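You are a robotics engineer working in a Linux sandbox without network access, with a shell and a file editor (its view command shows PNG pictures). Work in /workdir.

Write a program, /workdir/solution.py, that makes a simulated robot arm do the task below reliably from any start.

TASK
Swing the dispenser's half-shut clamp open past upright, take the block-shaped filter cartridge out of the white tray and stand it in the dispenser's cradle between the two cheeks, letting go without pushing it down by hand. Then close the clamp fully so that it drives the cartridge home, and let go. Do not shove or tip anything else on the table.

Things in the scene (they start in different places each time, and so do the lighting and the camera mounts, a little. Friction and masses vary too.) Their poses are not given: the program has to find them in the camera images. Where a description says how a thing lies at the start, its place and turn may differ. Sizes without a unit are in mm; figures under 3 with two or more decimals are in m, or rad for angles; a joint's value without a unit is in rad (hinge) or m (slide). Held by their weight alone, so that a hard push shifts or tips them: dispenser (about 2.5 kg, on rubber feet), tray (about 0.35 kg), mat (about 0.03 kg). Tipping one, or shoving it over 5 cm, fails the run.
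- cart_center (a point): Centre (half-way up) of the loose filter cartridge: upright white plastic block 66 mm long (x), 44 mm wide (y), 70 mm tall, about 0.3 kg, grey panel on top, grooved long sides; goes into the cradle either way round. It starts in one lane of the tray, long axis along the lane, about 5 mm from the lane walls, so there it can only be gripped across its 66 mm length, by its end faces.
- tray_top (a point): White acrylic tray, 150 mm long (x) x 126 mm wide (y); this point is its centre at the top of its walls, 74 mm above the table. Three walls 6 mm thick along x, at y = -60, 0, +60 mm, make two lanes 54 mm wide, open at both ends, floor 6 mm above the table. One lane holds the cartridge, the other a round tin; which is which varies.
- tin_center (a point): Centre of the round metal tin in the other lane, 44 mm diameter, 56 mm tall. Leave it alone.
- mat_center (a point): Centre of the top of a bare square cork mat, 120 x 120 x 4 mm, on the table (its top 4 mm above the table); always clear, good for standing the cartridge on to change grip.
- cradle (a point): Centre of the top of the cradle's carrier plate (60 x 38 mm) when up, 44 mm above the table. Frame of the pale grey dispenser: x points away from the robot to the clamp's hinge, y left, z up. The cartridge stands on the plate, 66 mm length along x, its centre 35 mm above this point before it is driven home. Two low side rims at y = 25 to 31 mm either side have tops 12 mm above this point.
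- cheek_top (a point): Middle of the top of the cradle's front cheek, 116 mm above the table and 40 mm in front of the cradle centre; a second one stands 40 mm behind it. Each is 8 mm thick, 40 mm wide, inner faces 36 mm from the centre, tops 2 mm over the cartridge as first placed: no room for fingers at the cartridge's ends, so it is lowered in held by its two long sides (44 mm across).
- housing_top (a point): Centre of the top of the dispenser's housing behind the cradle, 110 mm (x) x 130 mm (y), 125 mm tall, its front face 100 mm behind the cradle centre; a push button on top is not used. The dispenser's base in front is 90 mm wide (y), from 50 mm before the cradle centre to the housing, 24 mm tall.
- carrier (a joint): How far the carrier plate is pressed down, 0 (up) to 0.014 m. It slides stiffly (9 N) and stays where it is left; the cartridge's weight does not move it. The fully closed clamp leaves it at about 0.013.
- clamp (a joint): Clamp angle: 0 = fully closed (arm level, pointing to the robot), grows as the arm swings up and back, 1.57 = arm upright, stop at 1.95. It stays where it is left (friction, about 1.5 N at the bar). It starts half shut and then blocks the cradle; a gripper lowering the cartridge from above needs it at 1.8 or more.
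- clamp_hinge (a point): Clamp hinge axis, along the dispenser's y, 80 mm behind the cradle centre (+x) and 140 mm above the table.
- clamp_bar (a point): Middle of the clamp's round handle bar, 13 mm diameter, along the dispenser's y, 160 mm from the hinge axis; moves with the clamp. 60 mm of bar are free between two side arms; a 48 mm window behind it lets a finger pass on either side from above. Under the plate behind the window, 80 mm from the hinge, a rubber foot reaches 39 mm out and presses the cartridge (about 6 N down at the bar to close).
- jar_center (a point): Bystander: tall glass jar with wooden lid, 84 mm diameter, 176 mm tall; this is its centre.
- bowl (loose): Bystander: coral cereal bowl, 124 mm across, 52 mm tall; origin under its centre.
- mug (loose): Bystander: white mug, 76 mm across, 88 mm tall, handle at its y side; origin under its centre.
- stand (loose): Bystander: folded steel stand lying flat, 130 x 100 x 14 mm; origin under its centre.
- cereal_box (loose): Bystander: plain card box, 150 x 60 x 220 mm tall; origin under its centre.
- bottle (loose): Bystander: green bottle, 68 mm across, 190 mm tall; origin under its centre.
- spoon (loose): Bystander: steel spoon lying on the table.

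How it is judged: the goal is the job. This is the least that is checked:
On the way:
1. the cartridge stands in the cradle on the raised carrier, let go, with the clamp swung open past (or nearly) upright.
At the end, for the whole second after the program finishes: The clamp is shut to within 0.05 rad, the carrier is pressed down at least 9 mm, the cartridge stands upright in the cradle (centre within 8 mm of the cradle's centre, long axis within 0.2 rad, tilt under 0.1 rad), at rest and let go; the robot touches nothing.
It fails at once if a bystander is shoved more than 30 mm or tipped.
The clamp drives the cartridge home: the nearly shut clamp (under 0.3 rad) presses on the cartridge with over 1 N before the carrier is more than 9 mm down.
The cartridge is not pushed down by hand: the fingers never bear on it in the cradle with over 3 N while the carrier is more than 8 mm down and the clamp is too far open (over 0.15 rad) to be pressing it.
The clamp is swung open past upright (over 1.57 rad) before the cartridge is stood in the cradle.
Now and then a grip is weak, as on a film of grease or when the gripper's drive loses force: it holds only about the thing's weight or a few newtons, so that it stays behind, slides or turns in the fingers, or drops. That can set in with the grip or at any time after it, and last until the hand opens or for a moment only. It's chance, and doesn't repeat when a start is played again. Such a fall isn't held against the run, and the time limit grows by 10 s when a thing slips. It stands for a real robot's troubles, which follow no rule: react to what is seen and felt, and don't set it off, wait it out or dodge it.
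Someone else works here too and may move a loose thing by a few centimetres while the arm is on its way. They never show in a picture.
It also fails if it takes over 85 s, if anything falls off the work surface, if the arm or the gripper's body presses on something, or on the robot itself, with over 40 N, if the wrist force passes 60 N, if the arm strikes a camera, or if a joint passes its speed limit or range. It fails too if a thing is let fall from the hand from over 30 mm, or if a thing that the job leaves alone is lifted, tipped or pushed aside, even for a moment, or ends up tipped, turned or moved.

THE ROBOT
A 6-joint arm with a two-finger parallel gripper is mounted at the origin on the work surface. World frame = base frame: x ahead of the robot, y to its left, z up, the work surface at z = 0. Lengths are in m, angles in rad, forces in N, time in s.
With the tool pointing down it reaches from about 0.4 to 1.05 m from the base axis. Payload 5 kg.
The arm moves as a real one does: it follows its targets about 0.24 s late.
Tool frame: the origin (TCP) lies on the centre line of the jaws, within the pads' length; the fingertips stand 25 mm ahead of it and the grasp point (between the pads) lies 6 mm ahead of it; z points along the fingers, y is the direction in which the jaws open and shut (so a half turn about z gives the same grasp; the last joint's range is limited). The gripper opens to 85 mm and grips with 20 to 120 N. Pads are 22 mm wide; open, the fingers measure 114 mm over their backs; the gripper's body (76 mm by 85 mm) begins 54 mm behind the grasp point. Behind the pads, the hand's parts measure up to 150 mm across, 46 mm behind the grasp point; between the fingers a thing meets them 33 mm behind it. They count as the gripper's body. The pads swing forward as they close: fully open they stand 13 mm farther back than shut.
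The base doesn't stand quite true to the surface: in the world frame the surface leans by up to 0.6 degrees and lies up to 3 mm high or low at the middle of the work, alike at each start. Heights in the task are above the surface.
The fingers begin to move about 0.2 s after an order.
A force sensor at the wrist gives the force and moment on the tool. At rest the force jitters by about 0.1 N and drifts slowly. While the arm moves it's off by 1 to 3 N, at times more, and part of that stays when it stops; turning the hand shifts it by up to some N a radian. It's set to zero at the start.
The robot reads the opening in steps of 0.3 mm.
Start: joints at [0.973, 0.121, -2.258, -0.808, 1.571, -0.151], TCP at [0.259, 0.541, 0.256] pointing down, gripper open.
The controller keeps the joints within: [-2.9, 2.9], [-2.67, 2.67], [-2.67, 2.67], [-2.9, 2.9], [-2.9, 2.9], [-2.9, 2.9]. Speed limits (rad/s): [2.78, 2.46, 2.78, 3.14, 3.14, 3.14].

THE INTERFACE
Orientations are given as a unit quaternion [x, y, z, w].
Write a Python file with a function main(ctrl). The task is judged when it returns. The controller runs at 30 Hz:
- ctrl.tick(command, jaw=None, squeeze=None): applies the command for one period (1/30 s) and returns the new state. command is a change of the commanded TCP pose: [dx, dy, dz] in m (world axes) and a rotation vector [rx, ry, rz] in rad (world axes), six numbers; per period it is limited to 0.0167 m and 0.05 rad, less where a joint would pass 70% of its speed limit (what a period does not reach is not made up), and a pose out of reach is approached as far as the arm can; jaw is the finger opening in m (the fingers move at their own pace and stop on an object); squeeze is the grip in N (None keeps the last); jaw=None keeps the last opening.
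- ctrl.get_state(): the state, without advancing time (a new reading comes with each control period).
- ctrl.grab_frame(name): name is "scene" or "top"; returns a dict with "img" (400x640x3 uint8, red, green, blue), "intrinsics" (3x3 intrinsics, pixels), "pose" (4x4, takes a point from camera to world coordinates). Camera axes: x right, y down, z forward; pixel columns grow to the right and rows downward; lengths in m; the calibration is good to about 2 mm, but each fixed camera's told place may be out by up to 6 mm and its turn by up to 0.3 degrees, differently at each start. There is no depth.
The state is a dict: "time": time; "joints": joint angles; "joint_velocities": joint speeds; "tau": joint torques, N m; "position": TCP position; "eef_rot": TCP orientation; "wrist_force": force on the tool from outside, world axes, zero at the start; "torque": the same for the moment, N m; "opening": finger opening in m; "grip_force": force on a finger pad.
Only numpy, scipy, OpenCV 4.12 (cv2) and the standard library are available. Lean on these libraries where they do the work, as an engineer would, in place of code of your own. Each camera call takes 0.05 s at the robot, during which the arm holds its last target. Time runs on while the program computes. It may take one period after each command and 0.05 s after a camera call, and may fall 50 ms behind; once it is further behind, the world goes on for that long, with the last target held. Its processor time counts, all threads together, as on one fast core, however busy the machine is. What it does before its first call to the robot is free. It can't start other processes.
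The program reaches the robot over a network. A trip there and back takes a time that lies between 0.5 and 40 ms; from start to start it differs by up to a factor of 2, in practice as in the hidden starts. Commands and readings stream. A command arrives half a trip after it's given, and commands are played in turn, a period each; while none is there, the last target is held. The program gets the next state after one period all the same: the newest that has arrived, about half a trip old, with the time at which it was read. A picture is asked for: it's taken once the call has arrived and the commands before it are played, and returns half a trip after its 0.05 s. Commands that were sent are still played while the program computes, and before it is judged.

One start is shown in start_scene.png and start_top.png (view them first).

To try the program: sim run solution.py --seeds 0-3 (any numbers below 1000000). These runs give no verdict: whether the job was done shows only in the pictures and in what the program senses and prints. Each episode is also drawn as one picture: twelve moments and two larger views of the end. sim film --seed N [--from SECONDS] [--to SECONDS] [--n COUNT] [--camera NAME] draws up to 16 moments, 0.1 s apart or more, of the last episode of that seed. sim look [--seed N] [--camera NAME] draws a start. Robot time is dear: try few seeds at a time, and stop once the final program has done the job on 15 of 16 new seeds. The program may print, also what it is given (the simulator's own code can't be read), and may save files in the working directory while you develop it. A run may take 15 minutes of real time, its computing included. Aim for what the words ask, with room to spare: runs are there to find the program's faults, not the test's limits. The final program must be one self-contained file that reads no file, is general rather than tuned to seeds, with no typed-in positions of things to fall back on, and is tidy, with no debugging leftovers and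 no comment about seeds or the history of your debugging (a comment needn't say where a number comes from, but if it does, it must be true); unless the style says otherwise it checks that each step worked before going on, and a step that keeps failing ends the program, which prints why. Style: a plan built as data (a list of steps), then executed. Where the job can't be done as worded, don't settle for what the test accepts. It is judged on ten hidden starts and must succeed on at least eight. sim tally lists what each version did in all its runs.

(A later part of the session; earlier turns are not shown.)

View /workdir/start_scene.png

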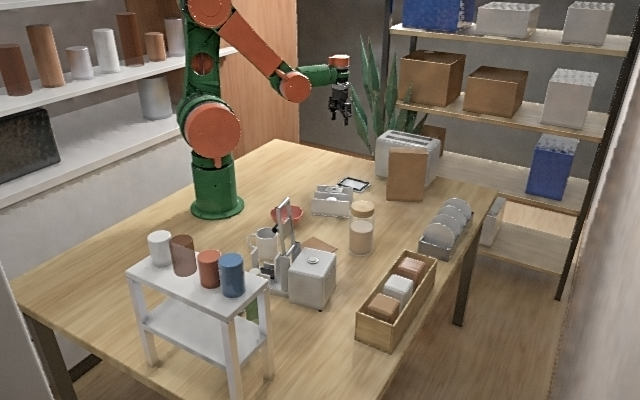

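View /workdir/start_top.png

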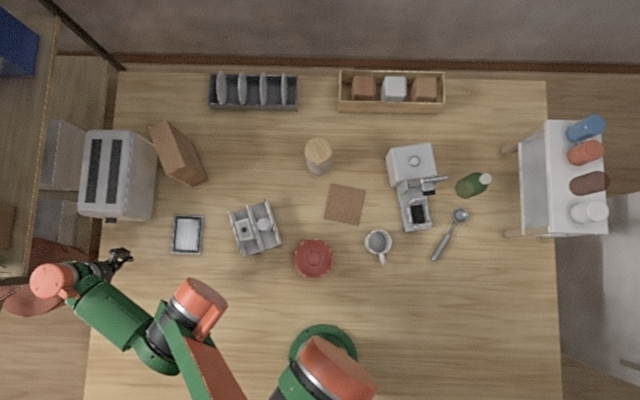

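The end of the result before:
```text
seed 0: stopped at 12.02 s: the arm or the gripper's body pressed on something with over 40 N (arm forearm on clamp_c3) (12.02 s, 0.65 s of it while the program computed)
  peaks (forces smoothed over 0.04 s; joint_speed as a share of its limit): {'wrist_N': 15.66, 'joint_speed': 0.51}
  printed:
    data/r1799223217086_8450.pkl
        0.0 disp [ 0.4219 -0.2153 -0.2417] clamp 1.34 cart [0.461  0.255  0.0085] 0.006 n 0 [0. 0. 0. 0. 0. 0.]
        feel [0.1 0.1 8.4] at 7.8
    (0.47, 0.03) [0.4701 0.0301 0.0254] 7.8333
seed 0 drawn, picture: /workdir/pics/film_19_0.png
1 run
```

```bash
cd /workdir; sed -i 's/^SURFACE = .*/SURFACE = (0.0021, -0.0035, -0.0022)/' solution.py; cat solution.py rec.py > dev.py; sim run dev.py --seeds 0
```

```text
seed 0: ran (33.74 s, 1.47 s of it while the program computed)
  peaks (forces smoothed over 0.04 s; joint_speed as a share of its limit): {'wrist_N': 14.57, 'joint_speed': 0.5}
  printed:
    data/r1799223241203_9058.pkl
      0.0 s: find the things
        0.0 disp [ 0.4218 -0.2153 -0.2392] clamp 1.34 cart [0.461  0.2551 0.0086] 0.006 n 0 [0. 0. 0. 0. 0. 0.]
      0.0 s: swing the clamp open
        4.6 disp [ 0.4217 -0.2153 -0.2406] clamp 1.34 cart [0.4608 0.2546 0.0071] 0.006 n 0 [0. 0. 0. 0. 0. 0.]
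        10.9 disp [ 0.4158 -0.2167 -0.2445] clamp 1.89 cart [0.4546 0.2533 0.005 ] 0.006 n 1 [-3.6 -1.  -0.6 -0.5  1.8  0. ]
     10.9 s: move the cartridge from the tray to the mat
        14.2 disp [ 0.4159 -0.2168 -0.2437] clamp 1.89 cart [0.4543 0.2528 0.0056] 0.006 n 1 [-3.6 -1.  -0.6 -0.5  1.8  0. ]
             the hand met an obstacle
        feel [ 0.2 -0.1  5.8] at 24.1
        26.9 disp [ 0.4167 -0.2172 -0.2483] clamp 1.89 cart [ 0.5291 -0.0806  2.8831] 0.004 n 2 [-3.9 -1.1  2.  -0.4  1.1  0.2]
     26.9 s: stand the cartridge in the cradle
        30.4 disp [ 0.4165 -0.2172 -0.2479] clamp 1.89 cart [ 0.529  -0.0806  2.8851] 0.004 n 2 [-3.9 -1.1  2.  -0.4  1.1  0.2]
             the hand met an obstacle
    Stopped: could not stand the cartridge in the cradle: the hand met an obstacle, and then the hand met an obstacle.
seed 0 drawn, picture: /workdir/pics/film_20_0.png
1 run
```

View /workdir/pics/film_20_0.png

```bash
cd /workdir; cat > lg.py <<'E'
import pickle,sys,glob,numpy as np
np.set_printoptions(precision=4,suppress=True,linewidth=200)
f=glob.glob('data/r*'+sys.argv[1]+'*')[0] if sys.argv[1]!='-' else sorted(glob.glob('data/r*'))[-1]
L,F,E=pickle.load(open(f,'rb'))
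a,b,n=float(sys.argv[2]),float(sys.argv[3]),int(sys.argv[4])
for l in [l for l in L if a<=l['time']<=b][::n]: print('%.2f'%l['time'],l['position'],l['wrist_force'].round(1),l['torque'].round(2),'%.4f %.1f'%(l['opening'],l['grip_force']))
E
python3 lg.py - 4 9 4; python3 lg.py - 14 18 2; python3 lg.py - 30 34 3
```

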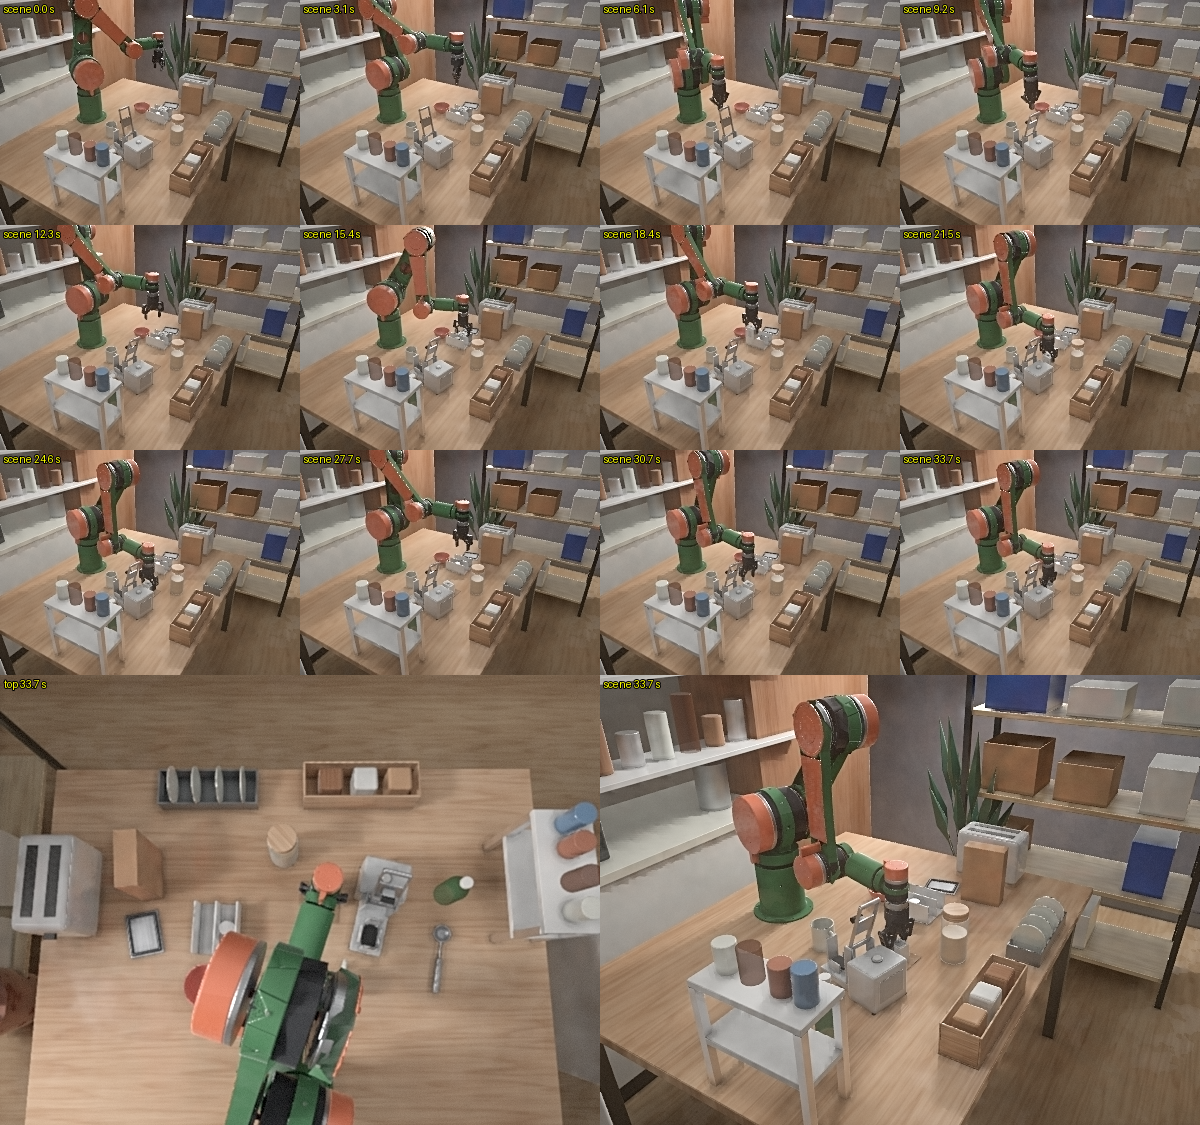

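```text
4.03 [ 0.4345 -0.2135  0.3531] [ 1.4 -1.9  0.1] [-0.09 -0.05 -0.02] 0.0000 0.0
4.16 [ 0.4329 -0.2152  0.3485] [ 2.  -3.  -0.3] [-0.07 -0.06 -0.03] 0.0000 0.0
4.29 [ 0.4326 -0.2161  0.3479] [ 1.8 -2.  -0. ] [-0.07 -0.07 -0.02] 0.0000 0.0
4.42 [ 0.4322 -0.2167  0.3478] [ 1.8 -2.   0. ] [-0.07 -0.07 -0.02] 0.0000 0.0
4.56 [ 0.4318 -0.2171  0.3474] [ 2.2 -1.8 -0.1] [-0.07 -0.07 -0.03] 0.0000 0.0
4.80 [ 0.4316 -0.2174  0.3473] [ 2.  -2.  -0.1] [-0.06 -0.07 -0.02] 0.0000 0.0
4.93 [ 0.4315 -0.2178  0.3471] [ 2.1 -1.7  0.2] [-0.07 -0.07 -0.03] 0.0000 0.0
5.07 [ 0.4315 -0.2181  0.3446] [ 2.  -2.5 -0.2] [-0.07 -0.07 -0.03] 0.0000 0.0
5.20 [ 0.4314 -0.2181  0.3378] [ 1.9 -2.8 -0.3] [-0.07 -0.07 -0.03] 0.0000 0.0
5.33 [ 0.4313 -0.218   0.3271] [ 2.  -2.3  0. ] [-0.06 -0.07 -0.03] 0.0000 0.0
5.47 [ 0.431  -0.2178  0.3145] [ 1.5 -2.2  0.1] [-0.07 -0.07 -0.03] 0.0000 0.0
5.60 [ 0.4307 -0.2177  0.3037] [ 1.6 -2.3 -0. ] [-0.08 -0.07 -0.02] 0.0000 0.0
5.73 [ 0.4309 -0.2178  0.2974] [ 2.4 -2.4  0.7] [-0.08 -0.07 -0.02] 0.0000 0.0
5.87 [ 0.4311 -0.2179  0.2951] [ 1.9 -2.2  0.1] [-0.07 -0.08 -0.02] 0.0000 0.0
6.00 [ 0.4314 -0.2182  0.2951] [ 2.3 -2.   0.5] [-0.07 -0.07 -0.02] 0.0000 0.0
6.13 [ 0.4315 -0.2183  0.2944] [ 1.5 -2.1  0. ] [-0.06 -0.05 -0.02] 0.0000 0.0
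6.27 [ 0.4331 -0.2187  0.2945] [ 1.3 -2.5 -0.2] [-0.06 -0.06 -0.02] 0.0000 0.0
6.40 [ 0.4369 -0.2197  0.2965] [ 1.6 -2.2 -0.4] [-0.08 -0.06 -0.02] 0.0000 0.0
6.53 [ 0.4413 -0.2206  0.2984] [ 1.2 -2.6  0.1] [-0.08 -0.06 -0.03] 0.0000 0.0
6.67 [ 0.4464 -0.2217  0.3002] [ 0.9 -2.1 -1.5] [-0.03  0.19 -0.03] 0.0000 0.7
6.80 [ 0.4523 -0.2231  0.3022] [ 0.2 -2.  -1.3] [-0.01  0.21 -0.03] 0.0000 0.7
6.93 [ 0.4597 -0.225   0.3045] [ 0.3 -1.6 -0.8] [ 0.    0.21 -0.02] 0.0000 0.7
7.07 [ 0.4686 -0.2272  0.3067] [ 0.  -1.8 -0.9] [ 0.01  0.21 -0.02] 0.0000 0.7
7.20 [ 0.4791 -0.2297  0.3081] [-0.1 -1.8 -1.3] [-0.02  0.23 -0.03] 0.0000 0.7
7.33 [ 0.4912 -0.2327  0.309 ] [ 0.5 -1.9 -1.6] [ 0.01  0.23 -0.02] 0.0000 0.8
7.47 [ 0.5038 -0.2358  0.309 ] [-0.2 -1.3 -1.4] [ 0.01  0.24 -0.03] 0.0000 0.8
7.60 [ 0.5147 -0.2385  0.308 ] [ 0.2 -1.7 -1.9] [-0.01  0.25 -0.03] 0.0000 0.8
7.73 [ 0.5226 -0.2404  0.3072] [ 0.1 -1.3 -1.5] [-0.01  0.26 -0.02] 0.0000 0.9
7.87 [ 0.5272 -0.2415  0.3069] [ 0.3 -1.7 -1.5] [ 0.02  0.27 -0.02] 0.0000 0.9
8.00 [ 0.529  -0.242   0.3071] [-0.1 -1.6 -1.7] [ 0.01  0.28 -0.02] 0.0000 0.9
8.13 [ 0.5291 -0.242   0.3073] [ 0.2 -1.8 -2.2] [ 0.02  0.28 -0.02] 0.0000 0.9
8.27 [ 0.5288 -0.2418  0.3088] [ 2.  -1.9  0. ] [-0.07 -0.08 -0.02] 0.0000 0.0
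8.40 [ 0.5258 -0.2408  0.3093] [ 1.9 -2.4  0.3] [-0.07 -0.06 -0.02] 0.0000 0.0
8.53 [ 0.5225 -0.2401  0.3097] [ 1.9 -1.8 -0.2] [-0.06 -0.06 -0.03] 0.0000 0.0
8.67 [ 0.5202 -0.2397  0.3102] [ 1.8 -2.5 -0.3] [-0.07 -0.05 -0.03] 0.0000 0.0
8.80 [ 0.5192 -0.2395  0.3102] [ 2.1 -2.2 -0. ] [-0.06 -0.06 -0.03] 0.0000 0.0
8.93 [ 0.5179 -0.2388  0.3101] [ 1.2 -2.2 -0.4] [-0.06 -0.07 -0.03] 0.0000 0.0
14.01 [0.4536 0.2536 0.1234] [-0.1 -4.4  0.5] [-0.15 -0.01 -0.04] 0.0850 0.0
14.07 [0.4541 0.2538 0.124 ] [ 0.3 -4.2  0.2] [-0.15 -0.01 -0.05] 0.0850 0.0
14.14 [0.4543 0.2539 0.1244] [ 0.3 -4.3 -0.2] [-0.15 -0.   -0.04] 0.0850 0.0
14.21 [0.4543 0.254  0.1243] [ 0.2 -4.4  0.4] [-0.15 -0.   -0.04] 0.0850 0.0
14.38 [0.4537 0.2538 0.1225] [ 0.2 -4.7 -0.1] [-0.15 -0.01 -0.04] 0.0850 0.0
14.45 [0.4534 0.2537 0.122 ] [ 0.1 -4.4  0. ] [-0.16 -0.01 -0.04] 0.0850 0.0
14.52 [0.4527 0.2534 0.1212] [ 0.  -4.1  0.1] [-0.16  0.   -0.04] 0.0850 0.0
14.58 [0.4526 0.2532 0.1209] [ 0.2 -4.2 -0.5] [-0.15  0.01 -0.04] 0.0850 0.0
14.65 [0.453  0.2531 0.1211] [ 0.1 -4.5  0.1] [-0.16 -0.01 -0.04] 0.0850 0.0
14.72 [0.4536 0.2532 0.1212] [ 0.2 -4.7  0.3] [-0.15 -0.   -0.05] 0.0850 0.0
14.78 [0.4542 0.2533 0.1207] [ 0.1 -4.3  0.7] [-0.14 -0.02 -0.04] 0.0850 0.0
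14.85 [0.4543 0.2533 0.1189] [-0.1 -4.5  0.2] [-0.15 -0.01 -0.03] 0.0850 0.0
14.92 [0.4541 0.2532 0.1159] [ 0.2 -4.9 -0.1] [-0.16 -0.   -0.05] 0.0850 0.0
14.98 [0.4538 0.2531 0.1121] [-0.3 -4.2 -0. ] [-0.15 -0.   -0.04] 0.0850 0.0
15.05 [0.4536 0.253  0.1076] [-0.2 -4.8  0.8] [-0.15 -0.01 -0.04] 0.0850 0.0
15.12 [0.4534 0.2528 0.1026] [ 0.2 -4.2  0.4] [-0.14 -0.02 -0.05] 0.0850 0.0
15.18 [0.4533 0.2527 0.0974] [ 0.1 -3.7  0.2] [-0.15 -0.01 -0.04] 0.0850 0.0
15.25 [0.4533 0.2526 0.0919] [ 0.3 -3.9  0.2] [-0.14 -0.02 -0.05] 0.0850 0.0
15.32 [0.4532 0.2525 0.0863] [-0.2 -4.5 -0.2] [-0.15 -0.02 -0.04] 0.0850 0.0
15.38 [0.453  0.2524 0.0805] [ 0.3 -4.9  0.2] [-0.15 -0.01 -0.04] 0.0850 0.0
15.45 [0.4528 0.2523 0.0749] [ 0.7 -3.9  0.5] [-0.15 -0.01 -0.04] 0.0850 0.0
15.52 [0.4525 0.2522 0.0699] [-0.5 -4.6 -0. ] [-0.15 -0.01 -0.04] 0.0850 0.0
15.58 [0.4525 0.2522 0.066 ] [ 0.2 -5.  -0.1] [-0.15 -0.01 -0.04] 0.0850 0.0
15.65 [0.4527 0.2522 0.0631] [ 0.8 -5.1 -0.3] [-0.14 -0.01 -0.04] 0.0850 0.0
15.72 [0.453  0.2523 0.0611] [ 0.5 -4.3  0.3] [-0.15 -0.01 -0.04] 0.0850 0.0
15.78 [0.4533 0.2524 0.0598] [ 0.6 -4.1 -0. ] [-0.14 -0.01 -0.04] 0.0850 0.0
15.85 [0.4535 0.2525 0.0591] [ 0.1 -4.2  0.1] [-0.15 -0.01 -0.05] 0.0850 0.0
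15.92 [0.4537 0.2525 0.0587] [ 0.1 -4.4 -0.1] [-0.14 -0.01 -0.04] 0.0850 0.0
15.98 [0.4539 0.2525 0.0587] [ 0.2 -4.1 -0. ] [-0.15 -0.   -0.03] 0.0817 0.0
16.05 [0.454  0.2526 0.0587] [-0.1 -4.4  0.1] [-0.15 -0.01 -0.04] 0.0727 0.0
16.12 [0.4541 0.2526 0.0587] [-1.6 -4.2 10. ] [-0.19  0.77 -0.03] 0.0657 21.9
16.18 [0.4542 0.2527 0.0587] [-4.2 -5.6 14.7] [-0.38  1.33 -0.03] 0.0657 22.6
16.25 [0.4543 0.2527 0.0587] [-3.3 -5.2 12.6] [-0.33  1.18 -0.02] 0.0657 22.5
16.32 [0.4543 0.2527 0.0587] [-3.7 -5.1 13.2] [-0.34  1.21 -0.03] 0.0657 22.4
16.38 [0.4542 0.2527 0.0587] [-2.1 -4.8  8.1] [-0.24  0.75 -0.03] 0.0657 21.9
16.45 [0.4541 0.2526 0.0588] [-0.4 -4.5 -3.8] [-0.14  0.01 -0.05] 0.0657 23.2
16.52 [0.4537 0.2525 0.0598] [ 0.  -3.8 -3.8] [-0.15 -0.02 -0.04] 0.0657 23.2
16.58 [0.4533 0.2523 0.0631] [-0.  -4.4 -4.5] [-0.15 -0.01 -0.04] 0.0657 23.2
16.65 [0.4529 0.2522 0.0689] [ 0.1 -4.6 -4.1] [-0.15 -0.02 -0.03] 0.0657 23.2
16.72 [0.4527 0.2521 0.0772] [-0.  -3.3 -4.3] [-0.14 -0.01 -0.04] 0.0657 23.2
16.78 [0.4528 0.2522 0.0878] [-0.3 -4.1 -3.9] [-0.14 -0.01 -0.04] 0.0657 23.2
16.85 [0.453  0.2522 0.1006] [ 0.6 -4.8 -3.8] [-0.15 -0.01 -0.03] 0.0657 23.2
16.92 [0.4533 0.2523 0.1156] [ 0.1 -4.4 -5. ] [-0.15 -0.02 -0.04] 0.0657 23.2
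16.98 [0.4538 0.2525 0.1327] [ 0.7 -4.3 -3.7] [-0.15 -0.01 -0.05] 0.0657 23.2
17.05 [0.4542 0.2526 0.151 ] [ 1.  -5.4 -3.1] [-0.13 -0.03 -0.04] 0.0657 23.2
17.12 [0.4541 0.2524 0.1695] [ 0.1 -3.5 -2.1] [-0.13  0.02 -0.04] 0.0657 23.2
17.18 [0.4548 0.2517 0.1882] [-1.  -3.4 -3.2] [-0.11  0.02 -0.04] 0.0657 23.2
17.25 [0.4565 0.2498 0.2061] [-0.5 -4.  -2.4] [-0.09  0.02 -0.04] 0.0657 23.2
17.32 [0.4591 0.246  0.2223] [-0.5 -3.5 -2.8] [-0.07  0.02 -0.04] 0.0657 23.2
17.38 [0.4625 0.2399 0.2361] [-0.2 -4.  -3.6] [-0.08  0.04 -0.03] 0.0657 23.2
17.45 [0.4667 0.2312 0.2471] [-0.6 -3.4 -3.6] [-0.07  0.05 -0.04] 0.0657 23.2
17.52 [0.4719 0.2199 0.2556] [ 0.1 -1.9 -4.3] [-0.06  0.04 -0.04] 0.0657 23.2
17.58 [0.478  0.2059 0.2618] [ 0.1 -2.9 -3.4] [-0.07  0.03 -0.03] 0.0657 23.2
17.65 [0.4849 0.1894 0.2657] [ 0.2 -2.2 -3.6] [-0.08  0.02 -0.04] 0.0657 23.2
17.72 [0.4922 0.1707 0.2677] [-2.2 -2.9 -3.1] [-0.09  0.   -0.04] 0.0657 23.2
17.78 [0.4992 0.1504 0.2683] [-0.5 -4.3 -3.6] [-0.13  0.   -0.04] 0.0657 23.2
17.85 [0.5058 0.129  0.2686] [ 1.  -3.2 -3.9] [-0.12 -0.01 -0.03] 0.0657 23.2
17.92 [0.5117 0.1071 0.2687] [ 0.7 -2.6 -3.6] [-0.12 -0.02 -0.04] 0.0657 23.2
17.98 [0.5168 0.0847 0.2688] [-1.8 -2.8 -3.5] [-0.13 -0.03 -0.04] 0.0657 23.2
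30.00 [ 0.529  -0.0798  0.1261] [ 1.8 -2.  -1.2] [-0.07 -0.07 -0.03] 0.0740 0.0
30.10 [ 0.5293 -0.08    0.1246] [ 1.7 -2.4  0.2] [-0.07 -0.07 -0.02] 0.0740 0.0
30.20 [ 0.53   -0.0804  0.1258] [ 1.8 -2.3  0.2] [-0.06 -0.06 -0.03] 0.0740 0.0
30.30 [ 0.5303 -0.0805  0.1264] [ 2.  -2.1  0. ] [-0.07 -0.07 -0.03] 0.0740 0.0
30.51 [ 0.5298 -0.0805  0.1249] [ 1.8 -2.2 -0.2] [-0.07 -0.06 -0.02] 0.0740 0.0
30.61 [ 0.5293 -0.0804  0.1238] [ 1.8 -2.3  0.2] [-0.06 -0.06 -0.02] 0.0740 0.0
30.71 [ 0.5287 -0.0803  0.1222] [ 1.5 -2.   0.1] [-0.07 -0.06 -0.03] 0.0740 0.0
30.81 [ 0.5282 -0.0803  0.1204] [ 1.5 -2.1  0.4] [-0.07 -0.07 -0.02] 0.0740 0.0
30.91 [ 0.5279 -0.0803  0.1186] [ 1.7 -2.3  0.4] [-0.07 -0.06 -0.02] 0.0740 0.0
31.01 [ 0.5277 -0.0802  0.1158] [ 1.9 -1.9  0.2] [-0.07 -0.08 -0.02] 0.0740 0.0
31.11 [ 0.5271 -0.08    0.1113] [ 1.7 -2.4  0.2] [-0.07 -0.07 -0.02] 0.0740 0.0
31.21 [ 0.5271 -0.08    0.1054] [ 1.8 -2.1  0.6] [-0.08 -0.07 -0.03] 0.0740 0.0
31.31 [ 0.5275 -0.0801  0.0983] [ 2.3 -1.5 -0.2] [-0.07 -0.07 -0.02] 0.0740 0.0
31.41 [ 0.5276 -0.0802  0.0901] [ 1.7 -2.3  0.7] [-0.08 -0.07 -0.02] 0.0740 0.0
31.51 [ 0.5274 -0.0801  0.0814] [ 1.3 -1.8  0.9] [-0.08 -0.07 -0.03] 0.0740 0.0
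31.61 [ 0.527 -0.08   0.073] [ 1.8 -2.   0.4] [-0.08 -0.07 -0.03] 0.0740 0.0
31.71 [ 0.5269 -0.08    0.0662] [ 1.2 -1.9 -0.3] [-0.07 -0.07 -0.02] 0.0740 0.0
31.81 [ 0.5271 -0.0801  0.0615] [ 1.9 -1.9  0.4] [-0.07 -0.08 -0.02] 0.0740 0.0
31.91 [ 0.5275 -0.0802  0.0586] [ 2.  -2.4 -0.3] [-0.06 -0.08 -0.02] 0.0740 0.0
32.01 [ 0.5278 -0.0803  0.0571] [ 1.5 -1.9  0.2] [-0.06 -0.07 -0.02] 0.0740 0.0
32.11 [ 0.528  -0.0804  0.0567] [ 1.9 -2.   0. ] [-0.07 -0.07 -0.02] 0.0740 0.0
32.21 [ 0.5282 -0.0804  0.0567] [ 1.9 -2.1  0.3] [-0.07 -0.07 -0.03] 0.0611 0.0
32.31 [ 0.5282 -0.0805  0.0565] [ 2.3 -2.4 -0.1] [-0.07 -0.07 -0.03] 0.0461 0.0
32.41 [ 0.5284 -0.0805  0.0566] [-3.5 -0.7 15.1] [ 0.04  0.98 -0.03] 0.0438 24.0
```

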